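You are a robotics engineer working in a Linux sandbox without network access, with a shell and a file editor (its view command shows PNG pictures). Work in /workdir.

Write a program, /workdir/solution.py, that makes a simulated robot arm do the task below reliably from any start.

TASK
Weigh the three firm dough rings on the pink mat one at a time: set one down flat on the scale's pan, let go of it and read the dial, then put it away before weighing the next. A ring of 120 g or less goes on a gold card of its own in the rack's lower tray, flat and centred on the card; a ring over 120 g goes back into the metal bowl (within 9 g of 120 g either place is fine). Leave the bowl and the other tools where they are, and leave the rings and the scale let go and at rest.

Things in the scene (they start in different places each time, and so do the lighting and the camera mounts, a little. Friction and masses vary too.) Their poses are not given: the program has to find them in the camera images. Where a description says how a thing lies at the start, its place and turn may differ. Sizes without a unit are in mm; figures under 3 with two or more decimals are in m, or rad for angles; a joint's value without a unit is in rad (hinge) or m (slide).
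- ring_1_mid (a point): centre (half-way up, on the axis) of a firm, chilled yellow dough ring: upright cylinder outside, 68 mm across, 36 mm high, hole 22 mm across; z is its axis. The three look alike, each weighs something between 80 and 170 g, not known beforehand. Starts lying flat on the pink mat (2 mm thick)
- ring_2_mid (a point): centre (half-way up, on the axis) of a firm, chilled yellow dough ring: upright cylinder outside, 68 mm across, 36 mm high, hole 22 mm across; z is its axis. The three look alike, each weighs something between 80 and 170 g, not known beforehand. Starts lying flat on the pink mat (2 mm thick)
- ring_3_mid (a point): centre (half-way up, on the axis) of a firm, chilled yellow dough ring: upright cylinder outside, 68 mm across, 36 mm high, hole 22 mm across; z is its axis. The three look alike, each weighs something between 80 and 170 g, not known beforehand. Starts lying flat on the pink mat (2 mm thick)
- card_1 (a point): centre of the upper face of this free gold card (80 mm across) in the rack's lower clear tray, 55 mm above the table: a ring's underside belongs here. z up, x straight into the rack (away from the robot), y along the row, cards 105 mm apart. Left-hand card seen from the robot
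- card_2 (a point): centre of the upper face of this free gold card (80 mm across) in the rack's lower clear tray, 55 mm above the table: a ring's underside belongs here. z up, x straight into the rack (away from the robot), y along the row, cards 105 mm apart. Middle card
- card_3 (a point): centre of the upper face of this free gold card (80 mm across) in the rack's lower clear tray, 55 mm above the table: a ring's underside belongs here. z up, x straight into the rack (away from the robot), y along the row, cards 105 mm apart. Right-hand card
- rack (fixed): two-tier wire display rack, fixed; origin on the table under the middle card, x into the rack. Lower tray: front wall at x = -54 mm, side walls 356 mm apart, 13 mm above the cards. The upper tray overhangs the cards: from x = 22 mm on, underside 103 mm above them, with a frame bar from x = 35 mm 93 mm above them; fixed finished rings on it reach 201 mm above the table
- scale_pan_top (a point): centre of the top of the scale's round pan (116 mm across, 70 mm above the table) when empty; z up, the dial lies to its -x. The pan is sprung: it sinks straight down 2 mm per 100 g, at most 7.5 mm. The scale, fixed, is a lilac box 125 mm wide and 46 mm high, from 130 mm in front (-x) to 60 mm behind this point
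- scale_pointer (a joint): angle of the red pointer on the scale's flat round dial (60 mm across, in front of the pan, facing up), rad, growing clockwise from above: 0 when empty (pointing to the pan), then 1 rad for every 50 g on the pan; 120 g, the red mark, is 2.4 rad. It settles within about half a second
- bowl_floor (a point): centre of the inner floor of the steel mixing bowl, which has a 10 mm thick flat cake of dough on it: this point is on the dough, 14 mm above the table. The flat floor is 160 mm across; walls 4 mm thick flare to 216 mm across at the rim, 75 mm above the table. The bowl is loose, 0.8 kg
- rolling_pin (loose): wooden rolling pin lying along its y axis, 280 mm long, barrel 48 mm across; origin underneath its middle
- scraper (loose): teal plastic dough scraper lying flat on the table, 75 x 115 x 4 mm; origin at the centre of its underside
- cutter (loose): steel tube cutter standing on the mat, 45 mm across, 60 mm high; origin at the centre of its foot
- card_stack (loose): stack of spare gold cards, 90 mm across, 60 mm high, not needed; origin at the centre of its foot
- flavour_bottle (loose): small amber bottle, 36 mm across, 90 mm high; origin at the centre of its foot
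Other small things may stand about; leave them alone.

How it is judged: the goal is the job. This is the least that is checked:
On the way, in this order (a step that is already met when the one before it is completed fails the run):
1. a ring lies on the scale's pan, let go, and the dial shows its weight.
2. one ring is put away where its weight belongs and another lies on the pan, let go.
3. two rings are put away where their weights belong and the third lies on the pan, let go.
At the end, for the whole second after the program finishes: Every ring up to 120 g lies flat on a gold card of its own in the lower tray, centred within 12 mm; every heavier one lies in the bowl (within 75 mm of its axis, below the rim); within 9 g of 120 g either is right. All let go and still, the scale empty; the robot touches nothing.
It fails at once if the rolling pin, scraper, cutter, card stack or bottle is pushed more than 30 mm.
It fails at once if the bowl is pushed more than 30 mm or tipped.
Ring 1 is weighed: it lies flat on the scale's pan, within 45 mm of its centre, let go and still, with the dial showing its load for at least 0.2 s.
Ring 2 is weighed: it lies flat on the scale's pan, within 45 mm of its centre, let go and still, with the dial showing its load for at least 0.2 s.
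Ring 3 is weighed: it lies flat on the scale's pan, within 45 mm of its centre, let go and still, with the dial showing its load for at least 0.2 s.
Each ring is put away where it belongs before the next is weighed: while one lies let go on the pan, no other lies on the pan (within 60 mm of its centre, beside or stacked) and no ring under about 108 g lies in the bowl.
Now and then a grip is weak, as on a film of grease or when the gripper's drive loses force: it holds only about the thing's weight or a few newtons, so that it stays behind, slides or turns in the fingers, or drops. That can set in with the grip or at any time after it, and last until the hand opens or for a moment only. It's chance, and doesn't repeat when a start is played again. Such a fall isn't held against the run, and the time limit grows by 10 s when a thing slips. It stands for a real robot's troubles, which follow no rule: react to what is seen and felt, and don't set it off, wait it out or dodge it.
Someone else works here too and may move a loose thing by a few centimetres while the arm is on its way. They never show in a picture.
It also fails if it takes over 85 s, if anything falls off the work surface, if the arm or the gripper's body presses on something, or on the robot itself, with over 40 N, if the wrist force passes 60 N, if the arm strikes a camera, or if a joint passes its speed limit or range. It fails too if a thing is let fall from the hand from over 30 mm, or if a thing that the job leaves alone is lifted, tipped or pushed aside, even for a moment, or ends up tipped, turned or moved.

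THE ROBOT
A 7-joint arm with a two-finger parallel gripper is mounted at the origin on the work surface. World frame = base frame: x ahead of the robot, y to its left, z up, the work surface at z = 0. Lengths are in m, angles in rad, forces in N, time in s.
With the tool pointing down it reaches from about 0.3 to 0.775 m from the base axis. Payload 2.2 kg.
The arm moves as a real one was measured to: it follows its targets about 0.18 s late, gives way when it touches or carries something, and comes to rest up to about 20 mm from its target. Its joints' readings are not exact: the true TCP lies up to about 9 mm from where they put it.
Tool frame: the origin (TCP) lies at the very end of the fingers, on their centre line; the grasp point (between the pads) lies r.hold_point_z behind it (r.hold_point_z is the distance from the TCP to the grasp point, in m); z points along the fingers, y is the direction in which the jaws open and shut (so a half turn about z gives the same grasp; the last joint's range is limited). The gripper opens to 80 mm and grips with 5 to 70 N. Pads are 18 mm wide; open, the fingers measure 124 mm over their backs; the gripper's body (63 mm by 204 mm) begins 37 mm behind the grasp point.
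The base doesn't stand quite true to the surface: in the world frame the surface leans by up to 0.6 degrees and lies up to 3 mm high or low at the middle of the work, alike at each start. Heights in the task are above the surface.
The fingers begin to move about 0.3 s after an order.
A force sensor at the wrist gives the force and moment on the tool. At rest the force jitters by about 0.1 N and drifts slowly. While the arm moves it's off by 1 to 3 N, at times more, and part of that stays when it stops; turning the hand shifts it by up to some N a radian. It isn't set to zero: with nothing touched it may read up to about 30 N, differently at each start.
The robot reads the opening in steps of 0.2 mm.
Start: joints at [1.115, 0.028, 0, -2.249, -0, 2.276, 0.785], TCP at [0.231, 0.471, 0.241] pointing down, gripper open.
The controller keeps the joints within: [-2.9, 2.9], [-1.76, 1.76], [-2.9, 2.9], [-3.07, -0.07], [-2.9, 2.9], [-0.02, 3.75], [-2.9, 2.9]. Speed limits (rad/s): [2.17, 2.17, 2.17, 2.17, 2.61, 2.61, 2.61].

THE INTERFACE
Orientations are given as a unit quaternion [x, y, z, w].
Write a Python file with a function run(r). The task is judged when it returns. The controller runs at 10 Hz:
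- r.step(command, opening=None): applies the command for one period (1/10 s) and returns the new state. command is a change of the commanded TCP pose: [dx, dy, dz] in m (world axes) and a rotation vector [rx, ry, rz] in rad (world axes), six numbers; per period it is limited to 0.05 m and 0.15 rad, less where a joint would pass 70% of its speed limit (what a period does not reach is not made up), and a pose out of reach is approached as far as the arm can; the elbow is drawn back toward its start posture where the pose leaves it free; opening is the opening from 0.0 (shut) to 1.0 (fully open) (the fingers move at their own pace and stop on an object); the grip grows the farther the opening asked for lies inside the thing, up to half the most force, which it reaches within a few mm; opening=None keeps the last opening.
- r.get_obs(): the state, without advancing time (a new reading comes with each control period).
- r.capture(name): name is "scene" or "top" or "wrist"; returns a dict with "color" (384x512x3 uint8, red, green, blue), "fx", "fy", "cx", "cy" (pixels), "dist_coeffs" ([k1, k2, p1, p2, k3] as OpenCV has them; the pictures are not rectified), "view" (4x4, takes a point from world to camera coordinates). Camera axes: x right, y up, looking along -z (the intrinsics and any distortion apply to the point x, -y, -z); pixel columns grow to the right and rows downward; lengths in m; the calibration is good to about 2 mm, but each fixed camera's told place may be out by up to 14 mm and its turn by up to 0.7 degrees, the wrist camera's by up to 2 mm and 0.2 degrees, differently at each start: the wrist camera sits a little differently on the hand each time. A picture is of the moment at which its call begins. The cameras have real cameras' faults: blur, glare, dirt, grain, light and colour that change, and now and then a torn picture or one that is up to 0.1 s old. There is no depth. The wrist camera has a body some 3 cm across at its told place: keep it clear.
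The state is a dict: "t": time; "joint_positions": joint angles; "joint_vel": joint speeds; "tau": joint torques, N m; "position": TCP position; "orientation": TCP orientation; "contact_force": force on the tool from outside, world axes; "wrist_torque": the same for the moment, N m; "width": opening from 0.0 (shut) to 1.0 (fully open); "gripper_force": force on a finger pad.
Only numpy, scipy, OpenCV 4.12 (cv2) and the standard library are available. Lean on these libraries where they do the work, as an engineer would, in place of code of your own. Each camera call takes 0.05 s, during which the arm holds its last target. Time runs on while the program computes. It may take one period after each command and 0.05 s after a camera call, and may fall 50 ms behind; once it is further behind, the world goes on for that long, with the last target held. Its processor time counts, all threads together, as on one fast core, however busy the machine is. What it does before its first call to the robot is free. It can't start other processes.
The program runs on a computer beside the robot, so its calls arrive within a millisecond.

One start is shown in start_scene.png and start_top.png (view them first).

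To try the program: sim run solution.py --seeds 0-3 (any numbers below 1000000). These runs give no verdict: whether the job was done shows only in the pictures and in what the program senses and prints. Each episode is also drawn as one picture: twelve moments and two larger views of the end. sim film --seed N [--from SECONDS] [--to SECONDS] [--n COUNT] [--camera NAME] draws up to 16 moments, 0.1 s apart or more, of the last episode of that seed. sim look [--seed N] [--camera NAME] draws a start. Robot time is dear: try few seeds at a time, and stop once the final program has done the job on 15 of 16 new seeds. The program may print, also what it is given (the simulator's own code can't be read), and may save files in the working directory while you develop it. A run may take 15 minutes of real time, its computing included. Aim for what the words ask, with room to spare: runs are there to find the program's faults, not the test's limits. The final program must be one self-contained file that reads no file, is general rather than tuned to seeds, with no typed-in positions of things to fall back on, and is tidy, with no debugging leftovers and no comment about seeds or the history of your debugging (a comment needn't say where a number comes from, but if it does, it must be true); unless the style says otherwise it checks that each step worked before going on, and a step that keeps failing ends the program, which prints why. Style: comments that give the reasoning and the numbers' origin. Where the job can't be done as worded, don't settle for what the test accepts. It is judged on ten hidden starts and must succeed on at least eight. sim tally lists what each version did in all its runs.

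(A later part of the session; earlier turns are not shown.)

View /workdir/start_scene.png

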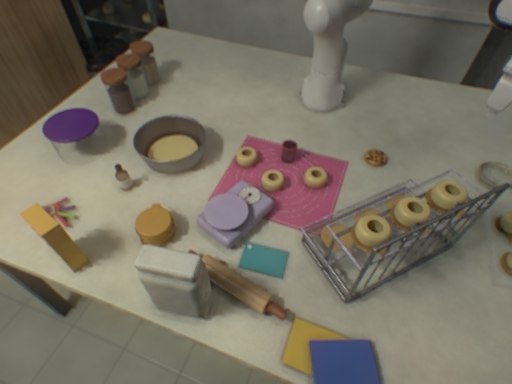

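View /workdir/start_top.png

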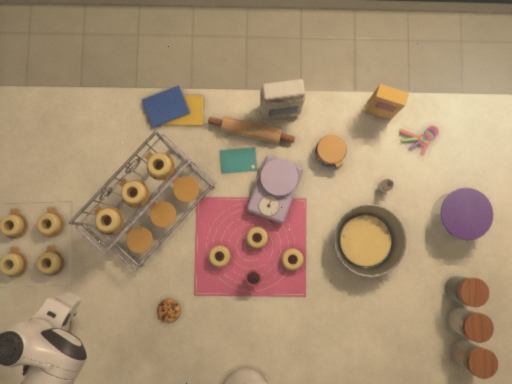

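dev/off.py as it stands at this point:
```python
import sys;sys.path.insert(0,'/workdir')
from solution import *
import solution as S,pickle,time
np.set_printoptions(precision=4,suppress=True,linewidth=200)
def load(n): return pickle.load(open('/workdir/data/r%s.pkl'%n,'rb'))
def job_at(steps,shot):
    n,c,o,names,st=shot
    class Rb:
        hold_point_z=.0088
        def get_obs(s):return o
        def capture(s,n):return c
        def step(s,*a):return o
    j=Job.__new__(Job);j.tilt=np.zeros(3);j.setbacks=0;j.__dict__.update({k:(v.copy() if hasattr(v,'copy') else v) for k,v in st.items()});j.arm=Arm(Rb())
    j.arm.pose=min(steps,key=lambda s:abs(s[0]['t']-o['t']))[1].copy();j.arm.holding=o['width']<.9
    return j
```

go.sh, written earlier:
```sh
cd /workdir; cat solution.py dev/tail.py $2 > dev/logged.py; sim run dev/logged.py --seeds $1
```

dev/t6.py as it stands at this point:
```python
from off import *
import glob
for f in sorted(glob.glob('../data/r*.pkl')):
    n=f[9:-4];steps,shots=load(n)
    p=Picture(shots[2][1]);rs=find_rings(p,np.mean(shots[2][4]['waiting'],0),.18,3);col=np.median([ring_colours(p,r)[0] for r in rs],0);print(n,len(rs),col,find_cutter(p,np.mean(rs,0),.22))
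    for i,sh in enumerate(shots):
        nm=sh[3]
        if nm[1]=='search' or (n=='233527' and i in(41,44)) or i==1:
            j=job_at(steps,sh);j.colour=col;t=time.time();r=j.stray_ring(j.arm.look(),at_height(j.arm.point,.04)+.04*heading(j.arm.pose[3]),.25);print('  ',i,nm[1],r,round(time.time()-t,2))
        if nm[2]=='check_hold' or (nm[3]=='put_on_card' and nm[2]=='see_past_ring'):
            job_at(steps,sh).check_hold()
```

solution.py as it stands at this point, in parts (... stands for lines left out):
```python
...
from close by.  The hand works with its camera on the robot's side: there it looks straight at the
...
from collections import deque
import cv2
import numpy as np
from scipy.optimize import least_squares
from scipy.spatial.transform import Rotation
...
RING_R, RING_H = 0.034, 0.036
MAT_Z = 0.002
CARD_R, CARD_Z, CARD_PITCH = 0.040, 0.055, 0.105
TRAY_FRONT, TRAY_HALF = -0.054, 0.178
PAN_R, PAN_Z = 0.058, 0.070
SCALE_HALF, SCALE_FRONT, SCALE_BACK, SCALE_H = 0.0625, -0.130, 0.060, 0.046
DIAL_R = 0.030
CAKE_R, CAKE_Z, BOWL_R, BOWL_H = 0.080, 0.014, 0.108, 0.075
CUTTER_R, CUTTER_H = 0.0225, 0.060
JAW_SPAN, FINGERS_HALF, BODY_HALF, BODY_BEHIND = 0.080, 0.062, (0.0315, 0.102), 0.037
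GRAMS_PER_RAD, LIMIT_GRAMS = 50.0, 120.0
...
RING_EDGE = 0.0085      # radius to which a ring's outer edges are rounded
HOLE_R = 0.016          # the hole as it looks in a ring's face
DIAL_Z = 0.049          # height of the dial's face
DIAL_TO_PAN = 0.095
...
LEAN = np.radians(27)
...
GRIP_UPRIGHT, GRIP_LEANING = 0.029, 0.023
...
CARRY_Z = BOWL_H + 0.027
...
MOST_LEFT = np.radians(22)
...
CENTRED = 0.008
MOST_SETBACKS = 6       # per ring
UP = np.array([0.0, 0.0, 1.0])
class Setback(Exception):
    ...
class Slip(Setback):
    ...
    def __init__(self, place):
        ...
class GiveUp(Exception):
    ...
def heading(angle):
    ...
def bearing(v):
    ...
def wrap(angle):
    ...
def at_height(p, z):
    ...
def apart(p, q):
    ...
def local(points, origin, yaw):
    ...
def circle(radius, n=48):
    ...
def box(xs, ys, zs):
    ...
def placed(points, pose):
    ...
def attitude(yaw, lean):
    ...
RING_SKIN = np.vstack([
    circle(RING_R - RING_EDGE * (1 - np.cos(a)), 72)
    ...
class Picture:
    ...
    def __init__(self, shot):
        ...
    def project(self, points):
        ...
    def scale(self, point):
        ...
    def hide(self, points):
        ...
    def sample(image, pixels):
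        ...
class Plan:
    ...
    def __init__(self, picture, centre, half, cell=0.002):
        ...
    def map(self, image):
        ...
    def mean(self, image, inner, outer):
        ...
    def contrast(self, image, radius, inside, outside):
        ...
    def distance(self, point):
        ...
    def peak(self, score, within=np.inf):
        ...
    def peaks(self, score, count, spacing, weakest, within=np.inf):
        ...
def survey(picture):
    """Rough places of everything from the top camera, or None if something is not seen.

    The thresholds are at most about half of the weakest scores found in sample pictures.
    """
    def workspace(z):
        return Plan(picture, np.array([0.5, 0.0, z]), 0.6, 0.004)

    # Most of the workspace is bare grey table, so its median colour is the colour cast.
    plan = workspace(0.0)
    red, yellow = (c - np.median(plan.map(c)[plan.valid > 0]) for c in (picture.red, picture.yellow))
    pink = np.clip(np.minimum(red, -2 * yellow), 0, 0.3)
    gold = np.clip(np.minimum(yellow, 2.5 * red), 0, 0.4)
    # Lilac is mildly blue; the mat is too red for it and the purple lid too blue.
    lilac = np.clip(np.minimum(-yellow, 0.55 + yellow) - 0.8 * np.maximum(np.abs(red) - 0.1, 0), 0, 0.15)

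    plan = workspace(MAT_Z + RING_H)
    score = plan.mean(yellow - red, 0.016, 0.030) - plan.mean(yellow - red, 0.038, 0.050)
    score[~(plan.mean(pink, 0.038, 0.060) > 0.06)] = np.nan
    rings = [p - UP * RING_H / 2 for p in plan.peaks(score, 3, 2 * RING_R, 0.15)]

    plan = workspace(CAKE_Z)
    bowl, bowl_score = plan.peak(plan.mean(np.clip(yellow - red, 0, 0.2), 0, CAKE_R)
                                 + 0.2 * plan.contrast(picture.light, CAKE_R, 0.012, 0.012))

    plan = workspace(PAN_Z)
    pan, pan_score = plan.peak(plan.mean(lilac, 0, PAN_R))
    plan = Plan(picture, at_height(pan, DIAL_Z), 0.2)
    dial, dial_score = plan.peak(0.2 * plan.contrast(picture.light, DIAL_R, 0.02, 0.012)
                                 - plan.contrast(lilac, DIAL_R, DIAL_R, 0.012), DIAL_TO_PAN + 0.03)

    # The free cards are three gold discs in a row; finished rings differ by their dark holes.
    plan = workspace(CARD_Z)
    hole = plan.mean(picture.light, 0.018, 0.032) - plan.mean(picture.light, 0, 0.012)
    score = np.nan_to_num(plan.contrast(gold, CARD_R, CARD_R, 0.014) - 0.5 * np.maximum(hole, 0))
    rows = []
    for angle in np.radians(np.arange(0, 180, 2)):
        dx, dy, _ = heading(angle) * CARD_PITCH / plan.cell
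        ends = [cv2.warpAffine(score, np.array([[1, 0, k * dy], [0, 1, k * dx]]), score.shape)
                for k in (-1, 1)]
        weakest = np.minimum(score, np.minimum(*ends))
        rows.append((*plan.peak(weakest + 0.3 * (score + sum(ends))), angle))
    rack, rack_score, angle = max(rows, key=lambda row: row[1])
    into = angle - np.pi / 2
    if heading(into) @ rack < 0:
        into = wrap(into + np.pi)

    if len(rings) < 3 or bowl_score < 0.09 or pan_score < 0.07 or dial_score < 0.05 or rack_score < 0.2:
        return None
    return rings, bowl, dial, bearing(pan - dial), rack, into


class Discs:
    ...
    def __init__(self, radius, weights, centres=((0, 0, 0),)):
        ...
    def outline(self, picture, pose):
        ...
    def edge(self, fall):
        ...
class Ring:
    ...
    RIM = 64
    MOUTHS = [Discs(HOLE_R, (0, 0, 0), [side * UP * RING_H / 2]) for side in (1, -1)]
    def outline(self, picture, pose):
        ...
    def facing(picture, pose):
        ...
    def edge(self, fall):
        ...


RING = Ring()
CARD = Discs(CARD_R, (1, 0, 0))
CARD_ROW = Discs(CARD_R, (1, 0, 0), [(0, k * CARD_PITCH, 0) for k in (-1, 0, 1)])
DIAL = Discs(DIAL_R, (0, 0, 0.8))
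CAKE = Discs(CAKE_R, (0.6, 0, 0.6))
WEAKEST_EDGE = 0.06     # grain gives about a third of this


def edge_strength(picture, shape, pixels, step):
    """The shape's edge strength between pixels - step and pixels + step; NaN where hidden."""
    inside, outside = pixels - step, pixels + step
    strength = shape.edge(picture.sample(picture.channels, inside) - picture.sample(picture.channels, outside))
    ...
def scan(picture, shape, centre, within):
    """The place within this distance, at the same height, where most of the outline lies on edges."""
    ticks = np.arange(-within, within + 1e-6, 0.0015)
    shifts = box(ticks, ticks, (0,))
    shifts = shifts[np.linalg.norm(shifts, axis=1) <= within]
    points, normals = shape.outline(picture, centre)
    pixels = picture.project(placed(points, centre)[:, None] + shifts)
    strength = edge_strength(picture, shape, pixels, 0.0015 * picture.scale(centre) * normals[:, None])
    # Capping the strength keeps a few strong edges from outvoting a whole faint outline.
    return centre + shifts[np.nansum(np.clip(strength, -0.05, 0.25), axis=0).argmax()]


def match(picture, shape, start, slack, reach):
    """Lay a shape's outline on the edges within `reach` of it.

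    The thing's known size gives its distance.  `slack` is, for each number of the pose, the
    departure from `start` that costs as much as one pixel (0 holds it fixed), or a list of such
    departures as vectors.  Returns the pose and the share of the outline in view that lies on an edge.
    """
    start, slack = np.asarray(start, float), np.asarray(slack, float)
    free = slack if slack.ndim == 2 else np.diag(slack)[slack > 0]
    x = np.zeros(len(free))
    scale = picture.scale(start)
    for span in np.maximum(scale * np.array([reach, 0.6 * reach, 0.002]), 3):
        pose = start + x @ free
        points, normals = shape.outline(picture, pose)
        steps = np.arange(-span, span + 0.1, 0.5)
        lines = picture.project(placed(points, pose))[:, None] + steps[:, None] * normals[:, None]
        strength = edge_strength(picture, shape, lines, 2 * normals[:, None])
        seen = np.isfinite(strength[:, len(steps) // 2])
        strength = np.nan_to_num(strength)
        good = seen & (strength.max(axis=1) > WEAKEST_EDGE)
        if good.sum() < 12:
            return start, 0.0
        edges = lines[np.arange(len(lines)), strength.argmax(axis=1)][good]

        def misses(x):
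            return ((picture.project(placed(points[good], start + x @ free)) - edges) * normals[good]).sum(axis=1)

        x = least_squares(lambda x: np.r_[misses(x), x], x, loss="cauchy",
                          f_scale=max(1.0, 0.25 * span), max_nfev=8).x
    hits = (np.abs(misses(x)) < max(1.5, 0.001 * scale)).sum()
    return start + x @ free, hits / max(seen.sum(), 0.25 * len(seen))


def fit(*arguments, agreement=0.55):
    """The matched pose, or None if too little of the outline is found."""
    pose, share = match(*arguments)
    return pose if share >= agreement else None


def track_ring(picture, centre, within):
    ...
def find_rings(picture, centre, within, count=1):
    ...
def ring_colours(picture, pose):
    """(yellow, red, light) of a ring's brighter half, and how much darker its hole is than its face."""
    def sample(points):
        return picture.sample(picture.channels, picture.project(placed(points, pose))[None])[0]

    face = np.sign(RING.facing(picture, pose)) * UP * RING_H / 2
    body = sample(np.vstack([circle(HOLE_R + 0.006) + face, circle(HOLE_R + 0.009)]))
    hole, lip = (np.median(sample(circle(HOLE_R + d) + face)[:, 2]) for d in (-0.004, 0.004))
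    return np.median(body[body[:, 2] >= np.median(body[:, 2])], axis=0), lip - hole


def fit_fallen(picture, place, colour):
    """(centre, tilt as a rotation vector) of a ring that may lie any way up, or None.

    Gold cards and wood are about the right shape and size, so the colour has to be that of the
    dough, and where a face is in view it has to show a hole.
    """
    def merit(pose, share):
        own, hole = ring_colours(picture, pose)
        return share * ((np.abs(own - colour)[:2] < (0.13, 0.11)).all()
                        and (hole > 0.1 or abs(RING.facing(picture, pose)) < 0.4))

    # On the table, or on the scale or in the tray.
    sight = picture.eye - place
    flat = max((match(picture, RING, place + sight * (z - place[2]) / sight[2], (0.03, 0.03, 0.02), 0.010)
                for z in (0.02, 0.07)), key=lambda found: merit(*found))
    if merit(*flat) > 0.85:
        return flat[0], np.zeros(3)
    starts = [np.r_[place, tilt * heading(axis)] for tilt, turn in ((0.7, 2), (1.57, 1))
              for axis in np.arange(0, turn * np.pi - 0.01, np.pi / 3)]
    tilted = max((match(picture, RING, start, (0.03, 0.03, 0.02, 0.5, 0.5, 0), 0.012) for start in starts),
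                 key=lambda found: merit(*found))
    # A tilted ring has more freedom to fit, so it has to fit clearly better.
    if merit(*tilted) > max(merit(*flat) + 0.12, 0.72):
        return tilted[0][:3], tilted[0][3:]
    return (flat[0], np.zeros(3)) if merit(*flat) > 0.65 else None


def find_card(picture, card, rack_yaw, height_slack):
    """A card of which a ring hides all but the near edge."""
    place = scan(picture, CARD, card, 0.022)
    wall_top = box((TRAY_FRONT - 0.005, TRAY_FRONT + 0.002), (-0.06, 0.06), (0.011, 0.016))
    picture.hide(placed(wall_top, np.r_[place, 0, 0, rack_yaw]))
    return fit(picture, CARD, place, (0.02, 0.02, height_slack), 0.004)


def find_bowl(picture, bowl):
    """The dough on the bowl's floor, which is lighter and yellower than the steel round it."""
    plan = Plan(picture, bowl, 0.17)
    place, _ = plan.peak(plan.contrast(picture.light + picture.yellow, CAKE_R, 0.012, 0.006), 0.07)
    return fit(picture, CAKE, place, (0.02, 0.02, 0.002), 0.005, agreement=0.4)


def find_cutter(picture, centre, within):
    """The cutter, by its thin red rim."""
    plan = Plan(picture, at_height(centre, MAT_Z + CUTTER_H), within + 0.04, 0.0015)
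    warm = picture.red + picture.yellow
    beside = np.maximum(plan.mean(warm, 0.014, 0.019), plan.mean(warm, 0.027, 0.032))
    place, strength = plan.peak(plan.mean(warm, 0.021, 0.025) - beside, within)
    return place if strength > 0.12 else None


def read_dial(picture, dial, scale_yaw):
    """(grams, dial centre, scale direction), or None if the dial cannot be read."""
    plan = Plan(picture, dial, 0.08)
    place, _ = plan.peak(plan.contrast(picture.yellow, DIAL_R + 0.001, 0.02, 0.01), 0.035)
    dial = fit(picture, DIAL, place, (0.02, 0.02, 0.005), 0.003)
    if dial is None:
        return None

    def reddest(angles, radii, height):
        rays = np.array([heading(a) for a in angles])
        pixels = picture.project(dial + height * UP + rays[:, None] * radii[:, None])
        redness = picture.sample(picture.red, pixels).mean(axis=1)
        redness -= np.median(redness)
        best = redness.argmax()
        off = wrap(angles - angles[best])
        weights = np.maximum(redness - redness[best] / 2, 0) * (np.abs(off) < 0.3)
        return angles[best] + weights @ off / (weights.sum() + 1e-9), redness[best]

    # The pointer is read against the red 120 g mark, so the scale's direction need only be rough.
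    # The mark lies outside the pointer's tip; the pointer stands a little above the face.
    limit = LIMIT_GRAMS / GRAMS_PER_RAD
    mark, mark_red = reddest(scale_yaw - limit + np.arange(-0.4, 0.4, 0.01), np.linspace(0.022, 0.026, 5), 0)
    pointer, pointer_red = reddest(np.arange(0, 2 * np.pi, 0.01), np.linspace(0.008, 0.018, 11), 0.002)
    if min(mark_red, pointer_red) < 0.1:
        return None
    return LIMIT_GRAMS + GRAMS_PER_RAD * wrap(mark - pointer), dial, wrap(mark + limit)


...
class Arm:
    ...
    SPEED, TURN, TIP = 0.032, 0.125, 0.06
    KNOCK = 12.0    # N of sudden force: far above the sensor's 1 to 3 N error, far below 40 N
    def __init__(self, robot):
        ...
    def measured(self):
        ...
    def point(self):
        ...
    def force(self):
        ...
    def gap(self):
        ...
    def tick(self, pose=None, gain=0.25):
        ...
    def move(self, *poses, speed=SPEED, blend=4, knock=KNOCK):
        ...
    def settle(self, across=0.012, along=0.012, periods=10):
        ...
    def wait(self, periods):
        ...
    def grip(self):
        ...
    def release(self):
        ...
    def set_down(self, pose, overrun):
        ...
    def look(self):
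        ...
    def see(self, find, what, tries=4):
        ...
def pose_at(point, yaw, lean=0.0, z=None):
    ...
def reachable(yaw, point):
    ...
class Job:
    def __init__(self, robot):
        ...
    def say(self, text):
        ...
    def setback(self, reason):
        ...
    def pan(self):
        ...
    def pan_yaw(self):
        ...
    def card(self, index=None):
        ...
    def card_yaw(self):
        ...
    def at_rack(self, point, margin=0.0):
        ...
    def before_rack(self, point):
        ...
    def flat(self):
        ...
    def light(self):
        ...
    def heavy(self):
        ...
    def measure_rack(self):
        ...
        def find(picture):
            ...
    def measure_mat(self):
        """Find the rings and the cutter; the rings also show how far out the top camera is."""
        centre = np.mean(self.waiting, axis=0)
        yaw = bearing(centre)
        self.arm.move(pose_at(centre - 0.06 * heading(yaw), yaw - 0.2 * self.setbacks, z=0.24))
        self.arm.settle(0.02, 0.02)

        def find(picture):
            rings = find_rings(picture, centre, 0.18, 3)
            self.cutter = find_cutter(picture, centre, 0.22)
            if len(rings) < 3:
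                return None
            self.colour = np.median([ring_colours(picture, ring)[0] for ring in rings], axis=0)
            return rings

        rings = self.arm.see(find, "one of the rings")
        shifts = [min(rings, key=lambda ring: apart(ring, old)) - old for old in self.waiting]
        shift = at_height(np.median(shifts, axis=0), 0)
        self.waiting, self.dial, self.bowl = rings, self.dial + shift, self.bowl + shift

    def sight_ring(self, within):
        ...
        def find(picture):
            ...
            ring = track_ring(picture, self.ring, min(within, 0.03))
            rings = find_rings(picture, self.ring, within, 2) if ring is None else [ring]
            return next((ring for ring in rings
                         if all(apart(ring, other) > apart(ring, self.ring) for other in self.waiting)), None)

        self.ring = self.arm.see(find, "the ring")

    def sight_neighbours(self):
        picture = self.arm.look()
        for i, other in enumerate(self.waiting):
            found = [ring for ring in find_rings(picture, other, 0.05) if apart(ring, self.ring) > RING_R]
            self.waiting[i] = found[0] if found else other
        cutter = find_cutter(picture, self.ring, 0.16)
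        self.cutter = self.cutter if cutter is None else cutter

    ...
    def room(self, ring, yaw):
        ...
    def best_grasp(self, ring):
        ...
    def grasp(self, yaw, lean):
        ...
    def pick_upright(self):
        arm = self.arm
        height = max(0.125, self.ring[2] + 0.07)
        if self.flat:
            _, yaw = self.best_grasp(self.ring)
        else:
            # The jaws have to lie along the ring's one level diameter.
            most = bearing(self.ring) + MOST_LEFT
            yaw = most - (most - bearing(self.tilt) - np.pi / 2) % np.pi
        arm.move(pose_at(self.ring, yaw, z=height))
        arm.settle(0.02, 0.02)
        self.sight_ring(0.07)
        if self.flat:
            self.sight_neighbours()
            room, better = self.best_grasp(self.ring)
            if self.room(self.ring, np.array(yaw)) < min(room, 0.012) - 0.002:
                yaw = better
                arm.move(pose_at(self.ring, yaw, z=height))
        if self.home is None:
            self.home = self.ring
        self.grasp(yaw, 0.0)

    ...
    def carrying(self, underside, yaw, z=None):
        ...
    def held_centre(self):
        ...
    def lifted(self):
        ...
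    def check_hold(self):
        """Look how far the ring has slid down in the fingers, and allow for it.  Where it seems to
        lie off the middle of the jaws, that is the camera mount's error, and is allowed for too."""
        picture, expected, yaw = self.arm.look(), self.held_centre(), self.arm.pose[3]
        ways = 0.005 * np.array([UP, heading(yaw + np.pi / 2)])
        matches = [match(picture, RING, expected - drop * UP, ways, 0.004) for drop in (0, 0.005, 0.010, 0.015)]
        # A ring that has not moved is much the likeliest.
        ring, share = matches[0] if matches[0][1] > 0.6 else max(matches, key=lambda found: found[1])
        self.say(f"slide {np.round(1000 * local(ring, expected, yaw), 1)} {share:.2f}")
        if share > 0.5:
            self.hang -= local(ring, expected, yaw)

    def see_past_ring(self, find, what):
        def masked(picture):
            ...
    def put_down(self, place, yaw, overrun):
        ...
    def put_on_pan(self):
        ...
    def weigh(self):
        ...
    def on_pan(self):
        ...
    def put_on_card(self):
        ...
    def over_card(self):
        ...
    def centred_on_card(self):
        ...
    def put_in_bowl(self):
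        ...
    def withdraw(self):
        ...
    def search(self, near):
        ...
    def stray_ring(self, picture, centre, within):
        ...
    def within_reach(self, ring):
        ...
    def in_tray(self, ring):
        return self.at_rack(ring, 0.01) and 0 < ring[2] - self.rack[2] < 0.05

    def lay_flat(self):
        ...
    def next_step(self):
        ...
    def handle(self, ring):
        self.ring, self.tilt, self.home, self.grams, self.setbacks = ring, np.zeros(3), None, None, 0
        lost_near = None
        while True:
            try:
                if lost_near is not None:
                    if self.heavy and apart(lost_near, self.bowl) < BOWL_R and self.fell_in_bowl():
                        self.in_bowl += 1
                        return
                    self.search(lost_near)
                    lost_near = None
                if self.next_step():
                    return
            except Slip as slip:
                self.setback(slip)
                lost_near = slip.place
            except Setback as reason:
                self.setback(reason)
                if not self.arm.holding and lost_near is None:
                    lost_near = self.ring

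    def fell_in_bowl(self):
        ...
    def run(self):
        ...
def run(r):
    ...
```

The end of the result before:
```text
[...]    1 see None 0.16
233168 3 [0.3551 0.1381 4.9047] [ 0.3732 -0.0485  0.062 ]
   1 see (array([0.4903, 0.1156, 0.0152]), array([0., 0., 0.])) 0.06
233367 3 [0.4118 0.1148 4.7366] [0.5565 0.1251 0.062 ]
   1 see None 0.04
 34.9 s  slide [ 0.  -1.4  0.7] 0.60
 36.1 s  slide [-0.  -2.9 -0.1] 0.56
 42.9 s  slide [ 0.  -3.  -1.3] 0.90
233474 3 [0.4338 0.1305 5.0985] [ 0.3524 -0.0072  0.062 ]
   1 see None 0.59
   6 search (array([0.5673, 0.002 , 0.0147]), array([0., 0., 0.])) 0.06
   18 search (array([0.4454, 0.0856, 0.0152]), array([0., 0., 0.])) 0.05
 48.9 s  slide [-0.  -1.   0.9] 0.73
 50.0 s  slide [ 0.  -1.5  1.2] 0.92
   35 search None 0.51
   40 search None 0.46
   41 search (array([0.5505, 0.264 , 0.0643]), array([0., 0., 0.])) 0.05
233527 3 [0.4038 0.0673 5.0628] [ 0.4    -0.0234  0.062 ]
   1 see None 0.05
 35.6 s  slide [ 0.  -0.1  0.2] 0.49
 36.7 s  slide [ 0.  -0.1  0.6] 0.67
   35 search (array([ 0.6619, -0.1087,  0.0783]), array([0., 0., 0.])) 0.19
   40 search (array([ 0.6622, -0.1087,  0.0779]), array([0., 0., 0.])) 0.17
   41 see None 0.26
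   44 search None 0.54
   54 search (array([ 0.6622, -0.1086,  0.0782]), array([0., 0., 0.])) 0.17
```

```bash
cd /workdir/dev; cat > t7.py <<'E'
from off import *
steps,shots=load(233474);ims=[]
for i in (35,40):
    j=job_at(steps,shots[i]);j.colour=np.array([.4338,.13,5]);p=j.arm.look()
    of=S.fit_fallen
    def ff(p,place,col):
        print(' place',place);sight=p.eye-place
        for z in(.02,.07):
            m=match(p,RING,place+sight*(z-place[2])/sight[2],(.03,.03,.02),.01);print('   ',m,ring_colours(p,m[0]))
        return of(p,place,col)
    S.fit_fallen=ff;print(j.stray_ring(p,at_height(j.ring,.04),.2),j.rack);S.fit_fallen=of
    ims.append((shots[i][1]['color'][...,::-1]*(.5+.5*p.valid[...,None])).astype(np.uint8))
steps,shots=load(233367);ims.append(shots[2][1]['color'][...,::-1]);p=Picture(shots[2][1]);ims.append(cv2.cvtColor(np.clip(p.red*200,0,255).astype(np.uint8),cv2.COLOR_GRAY2BGR))
cv2.imwrite('../pics/m.png',np.hstack(ims))
E
python3 t7.py
```

View /workdir/pics/m.png

```text
 place [0.5427 0.2748 0.04  ]
    (array([0.5386, 0.2669, 0.0661]), np.float64(0.3333333333333333)) (array([0.4294, 0.1344, 4.7717], dtype=float32), np.float32(-0.08884525))
    (array([0.5324, 0.2595, 0.0829]), np.float64(0.46875)) (array([0.4251, 0.1311, 4.7946], dtype=float32), np.float32(0.6557183))
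 place [0.4587 0.3468 0.04  ]
    (array([0.4631, 0.3307, 0.069 ]), np.float64(0.5769230769230769)) (array([0.3418, 0.1874, 4.8204], dtype=float32), np.float32(0.11030674))
    (array([0.463 , 0.3304, 0.0695]), np.float64(0.45098039215686275)) (array([0.3414, 0.1872, 4.8101], dtype=float32), np.float32(0.11037588))
 place [0.5847 0.2988 0.04  ]
    (array([ 0.6165,  0.3241, -0.011 ]), np.float64(0.3229166666666667)) (array([0.415 , 0.1293, 4.6076], dtype=float32), np.float32(0.27057743))
    (array([0.602 , 0.3093, 0.0184]), np.float64(0.3645833333333333)) (array([0.4025, 0.1237, 4.6629], dtype=float32), np.float32(0.0950923))
(array([0.5512, 0.2722, 0.0657]), array([-0.0071, -0.0327,  0.    ])) [0.5392 0.2747 0.0592]
 place [0.4736 0.3401 0.04  ]
    (array([0.4678, 0.3296, 0.0678]), np.float64(0.4883720930232558)) (array([0., 0., 0.], dtype=float32), np.float32(0.0))
    (array([0.4842, 0.3003, 0.0778]), np.float64(0.23529411764705882)) (array([0.1069, 0.0492, 5.0806], dtype=float32), np.float32(-0.06327915))
 place [0.5396 0.2831 0.04  ]
    (array([0.5426, 0.272 , 0.05  ]), np.float64(0.36619718309859156)) (array([0.3589, 0.134 , 4.6959], dtype=float32), np.float32(-0.4412198))
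    (array([0.5398, 0.252 , 0.0846]), np.float64(0.42857142857142855)) (array([0.2747, 0.0975, 4.8983], dtype=float32), np.float32(0.6278696))
 place [0.5726 0.3161 0.04  ]
    (array([0.5823, 0.3219, 0.0311]), np.float64(0.4482758620689655)) (array([0.2785, 0.1228, 4.5651], dtype=float32), np.float32(-0.27465248))
    (array([0.5637, 0.2694, 0.0973]), np.float64(0.3611111111111111)) (array([0.1032, 0.0788, 4.7337], dtype=float32), np.float32(0.3451755))
 place [0.7676 0.0791 0.04  ]
    (array([0.7914, 0.0773, 0.02  ]), 0.0) (array([0.1066, 0.11  , 4.8402], dtype=float32), np.float32(0.31677532))
    (array([0.7319, 0.0818, 0.07  ]), 0.0) (array([0.1059, 0.1088, 4.685 ], dtype=float32), np.float32(-0.036124706))
None [0.5392 0.2747 0.0592]
```

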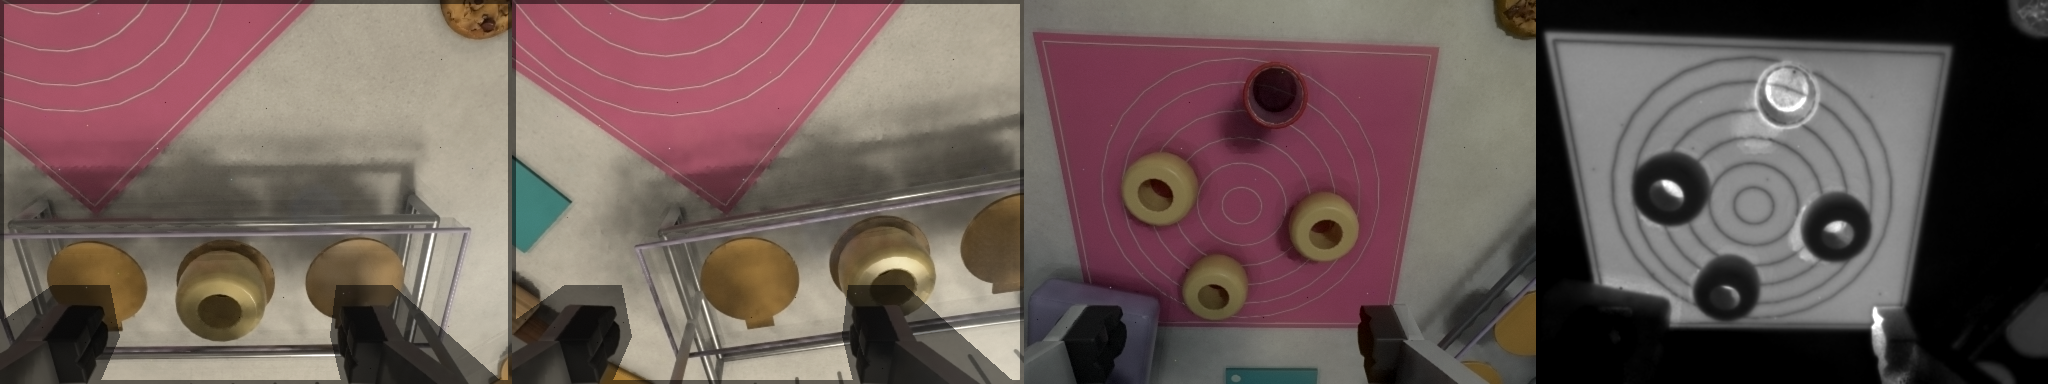

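```bash
cd /workdir; python3 - <<'E'
s=open('solution.py').read()
def rep(a,b):
    global s
    assert s.count(a)==1,(s.count(a),a);s=s.replace(a,b)
def cut(a,b,new):
    global s
    i=s.index(a);j=s.index(b,i);s=s[:i]+new+s[j:]
cut("    # On the table, or on the scale","    if merit(*flat) > 0.85",'''    # Flat on the table, in the tray or on the pan: the same line of sight meets each at another place.
    sight = picture.eye - place
    starts = [scan(picture, RING, place + sight * (z + RING_H / 2 - place[2]) / sight[2], 0.018)
              for z in (0, CARD_Z, PAN_Z)]
    flat = max((match(picture, RING, start, (0.03, 0.03, 0.02), 0.005) for start in starts),
               key=lambda found: merit(*found))
''')
rep("hole > 0.1 or","hole > 0.18 or")
cut("def find_cutter","def read_dial",'''def find_cutter(picture, centre, within):
    """The cutter, by its rim, which is redder and less blue than the pink mat round it."""
    plan = Plan(picture, at_height(centre, MAT_Z + CUTTER_H), within + 0.04)
    red, yellow = (plan.mean(image, 0.021, 0.025) - plan.mean(image, 0.027, 0.033)
                   for image in (picture.red, picture.yellow))
    score = np.where(plan.mean(picture.red, 0.027, 0.033) > 0.3, np.minimum(red, yellow), np.nan)
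    place, strength = plan.peak(score, within)
    return place if strength > 0.07 else None


''')
rep("centre - 0.06 * heading(yaw), yaw - 0.2","centre - 0.07 * heading(yaw), yaw - 0.2")
open('solution.py','w').write(s)
E
cd dev; python3 t6.py | grep -v slide; cat > t8.py <<'E'
from off import *
import glob
op=Plan.peak
def pk(s,*a):
    r=op(s,*a);pk.l=r[1];return r
Plan.peak=pk
for f in sorted(glob.glob('../data/r*.pkl')):
    n=f[9:-4];steps,shots=load(n)
    for i,sh in enumerate(shots):
        if sh[3][1]=='sight_neighbours' or i==2:
            j=job_at(steps,sh);print(n,i,find_cutter(j.arm.look(),j.ring if i>2 else np.mean(j.waiting,0),.16 if i>2 else .22),round(pk.l,2))
E
python3 t8.py
```

```text
229772 3 [0.3668 0.0891 5.4686] [ 0.3722 -0.009   0.062 ]
   1 see None 0.19
233168 3 [0.3551 0.1381 4.9047] [ 0.3737 -0.0485  0.062 ]
   1 see (array([0.4904, 0.1155, 0.0147]), array([0., 0., 0.])) 0.08
233367 3 [0.4118 0.1148 4.7366] [0.339  0.0121 0.062 ]
   1 see None 0.04
233474 3 [0.4338 0.1305 5.0985] [ 0.3519 -0.0072  0.062 ]
   1 see None 0.64
   6 search (array([0.5672, 0.002 , 0.0149]), array([0., 0., 0.])) 0.07
   18 search (array([0.4453, 0.0855, 0.0154]), array([0., 0., 0.])) 0.07
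   35 search (array([0.4559, 0.3114, 0.1021]), array([0., 0., 0.])) 0.31
   40 search None 0.5
   41 search (array([0.5503, 0.2637, 0.0649]), array([0., 0., 0.])) 0.07
233527 3 [0.4038 0.0673 5.0628] [ 0.4    -0.0234  0.062 ]
   1 see None 0.05
   35 search (array([ 0.6619, -0.1087,  0.0782]), array([0., 0., 0.])) 0.23
   40 search (array([ 0.6622, -0.1087,  0.0778]), array([0., 0., 0.])) 0.21
   41 see None 0.31
   44 search None 0.57
   54 search (array([ 0.6623, -0.1086,  0.0779]), array([0., 0., 0.])) 0.19
229772 2 [ 0.3713 -0.008   0.062 ] 0.12
233168 2 [ 0.3733 -0.048   0.062 ] 0.11
233168 4 [0.4606 0.0861 0.062 ] 0.11
233168 12 [ 0.3714 -0.0435  0.062 ] 0.15
233168 20 [0.4589 0.1142 0.062 ] 0.11
233367 2 [0.338  0.0107 0.062 ] 0.13
233367 4 [0.4658 0.0586 0.062 ] 0.1
233367 12 [ 0.4224 -0.0592  0.062 ] 0.12
233367 28 [0.3356 0.0145 0.062 ] 0.21
233474 2 [ 0.3533 -0.0067  0.062 ] 0.09
233474 4 None 0.03
233474 8 None 0.03
233474 16 None 0.06
233474 20 [ 0.352  -0.0016  0.062 ] 0.08
233527 2 [ 0.4007 -0.024   0.062 ] 0.11
233527 4 None 0.06
233527 12 [ 0.3991 -0.0201  0.062 ] 0.21
233527 26 [ 0.3946 -0.0205  0.062 ] 0.21
233527 48 [ 0.3939 -0.0213  0.062 ] 0.2
```

```bash
cd /workdir; python3 - <<'E'
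s=open('solution.py').read()
def rep(a,b):
    global s
    assert s.count(a)==1,(s.count(a),a);s=s.replace(a,b)
def cut(a,b,new):
    global s
    i=s.index(a);j=s.index(b,i);s=s[:i]+new+s[j:]
cut("def find_cutter","def read_dial",'''def find_cutter(picture, centre, within, rings):
    """The cutter, by its rim, which is redder and less blue than the pink mat round it."""
    for ring in rings:
        picture.hide(1.1 * RING_SKIN + ring)
    plan = Plan(picture, at_height(centre, MAT_Z + CUTTER_H), within + 0.04)
    warm = picture.red + picture.yellow
    score = plan.mean(warm, 0.021, 0.025) - plan.mean(warm, 0.027, 0.033)
    score[~(plan.mean(picture.red, 0.027, 0.033) > 0.3)] = np.nan
    rims = (fit(picture, CUTTER_RIM, place, (0.02, 0.02, 0.002), 0.004, agreement=0.7)
            for place in plan.peaks(score, 2, 0.03, 0.1, within))
    return next((rim for rim in rims if rim is not None), None)


''')
rep("WEAKEST_EDGE =","CUTTER_RIM = Discs(CUTTER_R + 0.002, (0.6, 0.6, 0))\nWEAKEST_EDGE =")
rep("""            self.cutter = find_cutter(picture, centre, 0.22)
""","")
rep("""            return rings
""","""            self.cutter = find_cutter(picture, centre, 0.22, rings)
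            return rings
""")
rep("find_cutter(picture, self.ring, 0.16)","find_cutter(picture, self.ring, 0.16, [self.ring, *self.waiting])")
open('solution.py','w').write(s)
E
cd dev; cat > t8.py <<'E'
from off import *
import glob
om=S.match
def m(*a):
    r=om(*a);m.l.append(round(float(r[1]),2));return r
S.match=m
for f in sorted(glob.glob('../data/r*.pkl')):
    n=f[9:-4];steps,shots=load(n)
    for i,sh in enumerate(shots):
        if sh[3][1]=='sight_neighbours' or i==2:
            j=job_at(steps,sh);m.l=[];print(n,i,find_cutter(j.arm.look(),j.ring if i>2 else np.mean(j.waiting,0),.16 if i>2 else .22,j.waiting+([j.ring] if i>2 else [])),m.l)
steps,shots=load(233474)
def m(p,sh,st,*a):
    r=om(p,sh,st,*a);print('  ',st,r,ring_colours(p,r[0])) if len(st)==3 or r[1]>.6 else 0;return r
S.match=m
for i in(35,40):
    j=job_at(steps,shots[i]);j.colour=np.array([.4338,.13,5]);print(j.stray_ring(j.arm.look(),at_height(j.ring,.04),.2))
E
python3 t8.py
```

```text
229772 2 [ 0.3697 -0.0077  0.069 ] [0.98]
233168 2 [ 0.3723 -0.0474  0.0666] [0.98]
233168 4 None [0.0, 0.0]
233168 12 [ 0.3714 -0.0439  0.0592] [1.0]
233168 20 None [0.0, 0.0]
233367 2 [0.3392 0.0108 0.0642] [0.98]
233367 4 [ 0.417  -0.0483  0.0623] [0.0, 0.88]
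233367 12 None [0.35, 0.28]
233367 28 [0.3353 0.0137 0.062 ] [1.0]
233474 2 [ 0.353  -0.0065  0.0639] [1.0]
233474 4 None []
233474 8 None []
233474 16 [ 0.3519 -0.0025  0.0624] [1.0]
233474 20 [ 0.3518 -0.0017  0.0628] [1.0]
233527 2 [ 0.3961 -0.0218  0.0703] [1.0]
233527 4 None [0.3]
233527 12 [ 0.3986 -0.0186  0.0621] [1.0]
233527 26 [ 0.3964 -0.0206  0.0586] [1.0]
233527 48 [ 0.3961 -0.021   0.059 ] [1.0]
   [ 0.4878 -0.0916  0.0255] (array([ 0.4878, -0.0916,  0.0255]), 0.0) (array([0., 0., 0.], dtype=float32), np.float32(0.0))
   [0.5596 0.2958 0.018 ] (array([0.5575, 0.2924, 0.0225]), np.float64(0.3020833333333333)) (array([0.4206, 0.1304, 4.765 ], dtype=float32), np.float32(-0.25893688))
   [0.5407 0.2635 0.073 ] (array([0.5288, 0.2564, 0.0913]), np.float64(0.4375)) (array([0.4153, 0.1283, 4.8164], dtype=float32), np.float32(0.702044))
   [0.5322 0.2578 0.088 ] (array([0.5286, 0.2565, 0.0915]), np.float64(0.4583333333333333)) (array([0.4152, 0.1288, 4.8226], dtype=float32), np.float32(0.7044172))
   [ 0.5427  0.2748  0.04   -0.7     0.      0.    ] (array([ 0.5374,  0.2655,  0.0617, -0.3404,  0.4058,  0.    ]), np.float64(0.65625)) (array([0.4105, 0.1236, 4.993 ], dtype=float32), np.float32(0.7027755))
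   [0.4652 0.3697 0.018 ] (array([0.4634, 0.3392, 0.0571]), np.float64(0.4642857142857143)) (array([0.3463, 0.19  , 4.8297], dtype=float32), np.float32(-0.03584671))
   [0.4619 0.3274 0.073 ] (array([0.4633, 0.3315, 0.0677]), np.float64(0.48)) (array([0.3443, 0.1877, 4.8242], dtype=float32), np.float32(0.107795715))
   [0.4585 0.3189 0.088 ] (array([0.4559, 0.3113, 0.1022]), np.float64(0.7727272727272727)) (array([0.31  , 0.1752, 4.8119], dtype=float32), np.float32(0.24285889))
   [ 0.4587  0.3468  0.04   -0.7     0.      0.    ] (array([ 0.4612,  0.3258,  0.0706, -0.4353,  0.0979,  0.    ]), np.float64(0.9019607843137255)) (array([0.3486, 0.1902, 4.8285], dtype=float32), np.float32(-0.084534645))
(array([0.4559, 0.3113, 0.1022]), array([0., 0., 0.]))
   [ 0.4878 -0.0916  0.0255] (array([ 0.4878, -0.0916,  0.0255]), 0.0) (array([0., 0., 0.], dtype=float32), np.float32(0.0))
   [0.4751 0.3748 0.018 ] (array([0.4715, 0.3474, 0.0487]), np.float64(0.5)) (array([0.3033, 0.1848, 4.3748], dtype=float32), np.float32(0.0))
   [0.4676 0.3247 0.073 ] (array([0.467 , 0.2992, 0.1043]), np.float64(0.6764705882352942)) (array([0., 0., 0.], dtype=float32), np.float32(0.0))
   [0.4841 0.2862 0.088 ] (array([0.4835, 0.2997, 0.0795]), np.float64(0.22388059701492538)) (array([0.1075, 0.0499, 5.0268], dtype=float32), np.float32(-0.083669186))
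   [ 0.4736  0.3401  0.04   -0.7     0.      0.    ] (array([ 0.4683,  0.3261,  0.0652, -0.3725, -0.1496,  0.    ]), np.float64(0.9166666666666666)) (array([0., 0., 0.], dtype=float32), np.float32(0.0))
   [ 0.4736  0.3401  0.04   -0.35   -0.6062  0.    ] (array([ 0.4694,  0.3277,  0.0651, -0.3086, -0.1959,  0.    ]), np.float64(0.8918918918918919)) (array([0., 0., 0.], dtype=float32), np.float32(0.0))
   [ 0.4736  0.3401  0.04    0.35   -0.6062  0.    ] (array([ 0.4719,  0.3428,  0.0495, -0.1991, -0.3068,  0.    ]), np.float64(1.0)) (array([0.3081, 0.1838, 4.4044], dtype=float32), np.float32(0.0))
   [0.556  0.3128 0.018 ] (array([0.5462, 0.271 , 0.0659]), np.float64(0.95)) (array([0.2658, 0.0947, 5.027 ], dtype=float32), np.float32(0.8009348))
   [0.5443 0.2648 0.073 ] (array([0.5461, 0.2705, 0.0666]), np.float64(0.8813559322033898)) (array([0.2667, 0.0948, 5.0289], dtype=float32), np.float32(0.80439806))
   [0.5403 0.2508 0.088 ] (array([0.5398, 0.2519, 0.0847]), np.float64(0.4603174603174603)) (array([0.2754, 0.0975, 4.9006], dtype=float32), np.float32(0.63687944))
   [ 0.5396  0.2831  0.04   -0.35    0.6062  0.    ] (array([ 0.5368,  0.2508,  0.0836, -0.2127,  0.1592,  0.    ]), np.float64(0.6865671641791045)) (array([0.2802, 0.0973, 4.9259], dtype=float32), np.float32(0.58405685))
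   [ 0.5396  0.2831  0.04   -0.7     0.      0.    ] (array([ 0.539 ,  0.2541,  0.0744, -0.3662,  0.1448,  0.    ]), np.float64(0.6923076923076923)) (array([0.2786, 0.0969, 5.0403], dtype=float32), np.float32(0.52757454))
   [0.5709 0.3337 0.018 ] (array([0.5591, 0.2998, 0.0645]), np.float64(0.696969696969697)) (array([0.1024, 0.0674, 5.0815], dtype=float32), np.float32(-0.16635895))
   [0.5504 0.2724 0.073 ] (array([0.5461, 0.2706, 0.0665]), np.float64(0.9322033898305084)) (array([0.266 , 0.0947, 5.0283], dtype=float32), np.float32(0.8039274))
   [0.5474 0.2579 0.088 ] (array([0.5427, 0.2547, 0.0843]), np.float64(0.5)) (array([0.2717, 0.096 , 4.9896], dtype=float32), np.float32(0.6483278))
   [ 0.5726  0.3161  0.04   -0.35    0.6062  0.    ] (array([ 0.5569,  0.2832,  0.0561, -0.6809,  0.7434,  0.    ]), np.float64(0.6363636363636364)) (array([0.3119, 0.1064, 4.9172], dtype=float32), np.float32(-0.0066771507))
   [ 0.5726  0.3161  0.04   -0.35   -0.6062  0.    ] (array([ 0.5764,  0.3363,  0.0353, -0.6637, -1.185 ,  0.    ]), np.float64(0.9642857142857143)) (array([0.08  , 0.0921, 4.94  ], dtype=float32), np.float32(-0.32446527))
   [ 0.5726  0.3161  0.04    0.35   -0.6062  0.    ] (array([ 0.5695,  0.3216,  0.0341,  0.973 , -0.9809,  0.    ]), np.float64(0.6363636363636364)) (array([0.2441, 0.0864, 5.1726], dtype=float32), np.float32(0.85795116))
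   [0.5726 0.3161 0.04   0.785  1.3597 0.    ] (array([0.5726, 0.2965, 0.0639, 1.4727, 0.6545, 0.    ]), np.float64(0.9230769230769231)) (array([0.3366, 0.1188, 4.5417], dtype=float32), np.float32(0.0719285))
   [ 0.5726  0.3161  0.04   -0.785   1.3597  0.    ] (array([ 0.5706,  0.3328,  0.0146, -0.5742,  0.9121,  0.    ]), np.float64(0.65625)) (array([0.2451, 0.0865, 5.2263], dtype=float32), np.float32(0.3931203))
   [0.7788 0.0681 0.018 ] (array([0.7788, 0.0681, 0.018 ]), 0.0) (array([0.1062, 0.052 , 5.1573], dtype=float32), np.float32(0.071685314))
   [0.7148 0.0716 0.073 ] (array([0.7755, 0.0525, 0.0211]), np.float64(0.3548387096774194)) (array([0.108 , 0.0513, 5.1045], dtype=float32), np.float32(0.3236518))
   [0.697  0.0775 0.088 ] (array([0.697 , 0.0775, 0.088 ]), 0.0) (array([0.1078, 0.0519, 5.1493], dtype=float32), np.float32(0.016796589))
None
```

```bash
cd /workdir; python3 - <<'E'
s=open('solution.py').read()
def rep(a,b,n=1):
    global s
    assert s.count(a)==n,(s.count(a),a);s=s.replace(a,b)
rep("def match(picture, shape, start, slack, reach):","def match(picture, shape, start, slack, reach, in_view=0.75):")
rep("""Returns the pose and the share of the outline in view that lies on an edge.""","""Returns the pose and the share of the visible outline that lies on an
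    edge; if less than the share `in_view` is visible, the rest counts as missed, because a short
    arc fits almost anything.""")
rep("max(seen.sum(), 0.25 * len(seen))","max(seen.sum(), in_view * len(seen))")
rep("def fit(*arguments, agreement=0.55):","def fit(*arguments, agreement=0.55, in_view=0.75):")
rep("match(*arguments)","match(*arguments, in_view)")
rep("height_slack), 0.004)","height_slack), 0.004, in_view=0.25)")
rep("0.005, agreement=0.4)","0.005, agreement=0.4, in_view=0.4)")
rep("ways, 0.004) for","ways, 0.004, 0.3) for")
rep("-0.05, 0.25)","-0.05, 0.15)")
rep("""        return share * ((np.abs(own - colour)[:2] < (0.13, 0.11)).all()
                        and (hole > 0.18 or abs(RING.facing(picture, pose)) < 0.4))
""","""        yellow, red, _ = own - colour
        if abs(RING.facing(picture, pose)) < 0.3:
            return share * (share > 0.8 and abs(yellow) < 0.12 and abs(red) < 0.09)
        return share * (hole > 0.18 and -0.22 < yellow < 0.13 and abs(red) < 0.12)
""")
rep("""(yellow, red, light) of a ring's brighter half""","""(yellow, red, light) of a ring""")
rep("np.median(body[body[:, 2] >= np.median(body[:, 2])], axis=0)","np.median(body, axis=0)")
rep("""                self.setback(slip)
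                lost_near = slip.place
""","""                self.setback(slip)
                self.arm.release()
                lost_near = slip.place
                if self.at_rack(slip.place, -0.025):
                    # Over a card it falls a few centimetres at most, and is best seen from close by.
                    self.ring, lost_near = at_height(slip.place, self.rack[2] + RING_H / 2), None
""")
open('solution.py','w').write(s)
E
cd dev;  python3 t6.py; python3 t8.py | head -19; python3 t4.py | awk '{print $1,$2,$3,$(NF-9),$(NF-8),$0}' | grep -o '^[0-9]* [0-9]* [a-z_/]*\|share [0-9.]*' | paste - - | sort -k5 -n | head -22
```

```text
229772 2 [ 0.3697 -0.0077  0.069 ] [0.98]
233168 2 [ 0.3723 -0.0474  0.0666] [0.98]
233168 4 None [0.0, 0.0]
233168 12 [ 0.3714 -0.0439  0.0592] [1.0]
233168 20 None [0.0, 0.0]
233367 2 [0.3392 0.0108 0.0642] [0.98]
233367 4 None [0.0, 0.29]
233367 12 None [0.27, 0.28]
233367 28 None [0.4, 0.22]
233474 2 [ 0.353  -0.0065  0.0639] [1.0]
233474 4 None []
233474 8 None []
233474 16 None [0.58, 0.19]
233474 20 None [0.44]
233527 2 [ 0.3961 -0.0218  0.0703] [1.0]
233527 4 None [0.27]
233527 12 None [0.6]
233527 26 [ 0.3964 -0.0206  0.0586] [0.88]
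233527 48 [ 0.3961 -0.021   0.059 ] [1.0]
share 0.16	233527 42 sight_ring/grasp
share 0.24	233474 30 see_past_ring/put_on_card
share 0.24	share 0.24
share 0.26	233367 20 see_past_ring/put_on_card
share 0.40	233527 23 sight_ring/centred_on_card
share 0.43	233474 3 sight_ring/pick_upright
share 0.48	233527 45 sight_ring/pick_upright
share 0.48	share 0.48
share 0.49	share 0.49
share 0.50	233168 11 sight_ring/pick_upright
share 0.50	233527 11 sight_ring/pick_upright
share 0.54	233367 3 sight_ring/pick_upright
share 0.73	share 0.73
share 0.75	233367 24 see_past_ring/put_on_card
share 0.77	233367 22 put_on_card/next_step
share 0.81	233367 26 put_on_card/next_step
share 0.86	233168 18 see_past_ring/put_in_bowl
share 0.86	233474 36 sight_ring/grasp
share 0.86	share 0.86
share 0.89	233168 16 sight_ring/weigh
share 0.89	233527 47 sight_ring/pick_upright
share 0.90	233474 12 sight_ring/weigh
Traceback (most recent call last):
  File "/workdir/dev/t6.py", line 5, in <module>
    p=Picture(shots[2][1]);rs=find_rings(p,np.mean(shots[2][4]['waiting'],0),.18,3);col=np.median([ring_colours(p,r)[0] for r in rs],0);print(n,len(rs),col,find_cutter(p,np.mean(rs,0),.22))
                                                                                                                                                            ~~~~~~~~~~~^^^^^^^^^^^^^^^^^^^^^
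TypeError: find_cutter() missing 1 required positional argument: 'rings'
```

```bash
cd /workdir; sed -i 's/0.004, agreement=0.7)/0.004, agreement=0.7, in_view=0.5)/' solution.py; cd dev; sed -i 's/,\.22))/,.22,rs))/' t6.py; python3 t6.py; python3 t4.py | grep sight_ring | sed 's/\(.*lean...\).*share \([0-9.]*\).*/\2 \1/' | sort -n | head -14
```

```text
229772 3 [0.369  0.0947 5.4615] [ 0.3696 -0.0076  0.0693]
   1 see None 0.18
233168 3 [0.3592 0.1393 4.8901] [ 0.3722 -0.0474  0.0668]
   1 see (array([0.4903, 0.1155, 0.0151]), array([0., 0., 0.])) 0.19
233367 3 [0.4102 0.1151 4.7226] [0.339  0.0109 0.065 ]
   1 see None 0.04
 34.9 s  slide [ 0.  -1.4  0.7] 0.52
 36.1 s  slide [-0.  -2.9 -0.1] 0.49
 42.9 s  slide [ 0.  -3.  -1.3] 0.90
233474 3 [0.436  0.1308 5.0893] [ 0.353  -0.0064  0.0639]
   1 see None 0.56
   6 search (array([0.5673, 0.002 , 0.0147]), array([0., 0., 0.])) 0.08
   18 search (array([0.4454, 0.0855, 0.0154]), array([0., 0., 0.])) 0.07
 48.9 s  slide [-0.  -1.   0.9] 0.66
 50.0 s  slide [ 0.  -1.5  1.2] 0.83
   35 search (array([0.5488, 0.2704, 0.0687]), array([0., 0., 0.])) 0.36
   40 search (array([0.5461, 0.2706, 0.0665]), array([0., 0., 0.])) 0.32
   41 search (array([0.5501, 0.2636, 0.0651]), array([0., 0., 0.])) 0.07
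233527 3 [0.4076 0.0684 5.0059] [ 0.3961 -0.0218  0.0701]
   1 see None 0.05
 35.6 s  slide [ 0.  -0.1  0.2] 0.49
 36.7 s  slide [ 0.  -0.1  0.6] 0.67
   35 search (array([ 0.6619, -0.1087,  0.0782]), array([0., 0., 0.])) 0.2
   40 search (array([ 0.6622, -0.1087,  0.0778]), array([0., 0., 0.])) 0.2
   41 see None 0.16
   44 search None 0.56
   54 search (array([ 0.6623, -0.1086,  0.0779]), array([0., 0., 0.])) 0.18
0.16 233527 41 sight_ring/pick_upright    lean0.0
0.39 233474 36 sight_ring/grasp           lean0.5
0.48 233527 42 sight_ring/grasp           lean0.0
0.48 233527 43 sight_ring/grasp           lean0.0
0.73 233474 25 sight_ring/grasp           lean0.5
0.75 233367 23 sight_ring/grasp           lean0.5
0.77 233367 21 sight_ring/centred_on_card lean0.5
0.81 233367 25 sight_ring/centred_on_card lean0.5
0.83 233168 11 sight_ring/pick_upright    lean0.0
0.83 233527 45 sight_ring/pick_upright    lean0.0
0.85 233168 9 sight_ring/grasp           lean0.0
0.86 233168 17 sight_ring/grasp           lean0.0
0.86 233168 25 sight_ring/grasp           lean0.0
0.86 233474 31 sight_ring/centred_on_card lean0.5
```

```bash
cd /workdir; python3 - <<'E'
s=open('solution.py').read()
def rep(a,b,n=1):
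    global s
    assert s.count(a)==n,(s.count(a),a);s=s.replace(a,b)
rep("""        # A ring that has not moved is much the likeliest.
        ring, share = matches[0] if matches[0][1] > 0.6 else max(matches, key=lambda found: found[1])
""","""        # A ring that has not moved is much the likeliest, so a slide has to fit clearly better.
        ring, share = max(matches, key=lambda found: found[1] + 0.15 * (found is matches[0]))
""")
rep("if share > 0.5:","if share > 0.45:")
rep("and 0 < ring[2] - self.rack[2] < 0.05","and -0.01 < ring[2] - self.rack[2] < 0.05")
open('solution.py','w').write(s)
E
bash dev/go.sh 2,4,5,6 || true
```

```text
seed 2: ran (59.96 s, 0.16 s of it while the program computed)
  peaks (forces smoothed over 0.04 s; joint_speed as a share of its limit): {'wrist_N': 5.99, 'joint_speed': 0.6}; upsets: ['ring_1 was moved 19 mm at 5.4 s']
  printed:
     12.8 s  touch -7.0
     14.7 s  the ring weighs 126 g
     21.0 s  touch -5.6
     22.0 s  the ring is in the bowl
     29.8 s  touch -5.2
     31.7 s  the ring weighs 112 g
     37.0 s  slide [ 0.  -0.6  1. ] 0.62
     38.1 s  card shift [ 2.1  9.  -0.7]
     39.6 s  touch -1.3
     41.3 s  the ring lies 1 mm from its card's centre
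     48.7 s  touch -6.1
     50.7 s  the ring weighs 142 g
     57.0 s  touch -5.9
     58.0 s  the ring is in the bowl
     58.7 s  all three rings are weighed and put away
    /workdir/data/r237382.pkl
seed 4: ran (60.5 s, 0.15 s of it while the program computed)
  peaks (forces smoothed over 0.04 s; joint_speed as a share of its limit): {'wrist_N': 5.44, 'joint_speed': 0.61}
  printed:
     11.6 s  touch -6.7
     13.5 s  the ring weighs 98 g
     18.6 s  slide [-0.  -1.7  0.2] 0.94
     19.8 s  card shift [ 2.8  8.5 -2. ]
     21.2 s  touch 0.1
     22.9 s  the ring lies 2 mm from its card's centre
     30.3 s  touch -5.9
     32.2 s  the ring weighs 123 g
     38.8 s  touch -5.2
     39.8 s  the ring is in the bowl
     46.6 s  touch -4.9
     48.5 s  the ring weighs 115 g
     53.8 s  slide [ 0.  -1.2  0.6] 0.76
     55.0 s  card shift [0.8 1.6 1.3]
     56.3 s  touch -0.1
     58.0 s  the ring lies 1 mm from its card's centre
     59.2 s  all three rings are weighed and put away
    /workdir/data/r237377.pkl
seed 5: ran (57.6 s, 0.2 s of it while the program computed)
  peaks (forces smoothed over 0.04 s; joint_speed as a share of its limit): {'wrist_N': 6.3, 'joint_speed': 0.64}
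  printed:
     11.7 s  touch -7.0
     13.7 s  the ring weighs 151 g
     19.9 s  touch -5.2
     20.9 s  the ring is in the bowl
     27.9 s  touch -4.6
     29.8 s  the ring weighs 111 g
     34.9 s  slide [-0.  -0.5 -0.4] 0.54
     36.0 s  card shift [ 5.1  9.3 -2.6]
     37.5 s  touch -1.5
     39.2 s  the ring lies 1 mm from its card's centre
     46.5 s  touch -5.5
     48.3 s  the ring weighs 126 g
     54.7 s  touch -7.1
     55.6 s  the ring is in the bowl
     56.3 s  all three rings are weighed and put away
    /workdir/data/r237303.pkl
seed 6: ran (59.55 s, 0.2 s of it while the program computed)
  peaks (forces smoothed over 0.04 s; joint_speed as a share of its limit): {'wrist_N': 5.61, 'joint_speed': 0.62}
  printed:
     13.5 s  touch -4.4
     15.4 s  the ring weighs 158 g
     22.1 s  touch -6.4
     22.9 s  the ring is in the bowl
     30.6 s  touch -5.8
     32.5 s  the ring weighs 160 g
     39.0 s  touch -5.9
     40.0 s  the ring is in the bowl
     47.4 s  touch -6.9
     49.2 s  the ring weighs 154 g
     56.6 s  touch -6.7
     57.5 s  the ring is in the bowl
     58.2 s  all three rings are weighed and put away
    /workdir/data/r237332.pkl
seed 2 drawn, picture: /workdir/pics/film_11_2.png
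seed 4 drawn, picture: /workdir/pics/film_11_4.png
seed 5 drawn, picture: /workdir/pics/film_11_5.png
seed 6 drawn, picture: /workdir/pics/film_11_6.png
4 run
```

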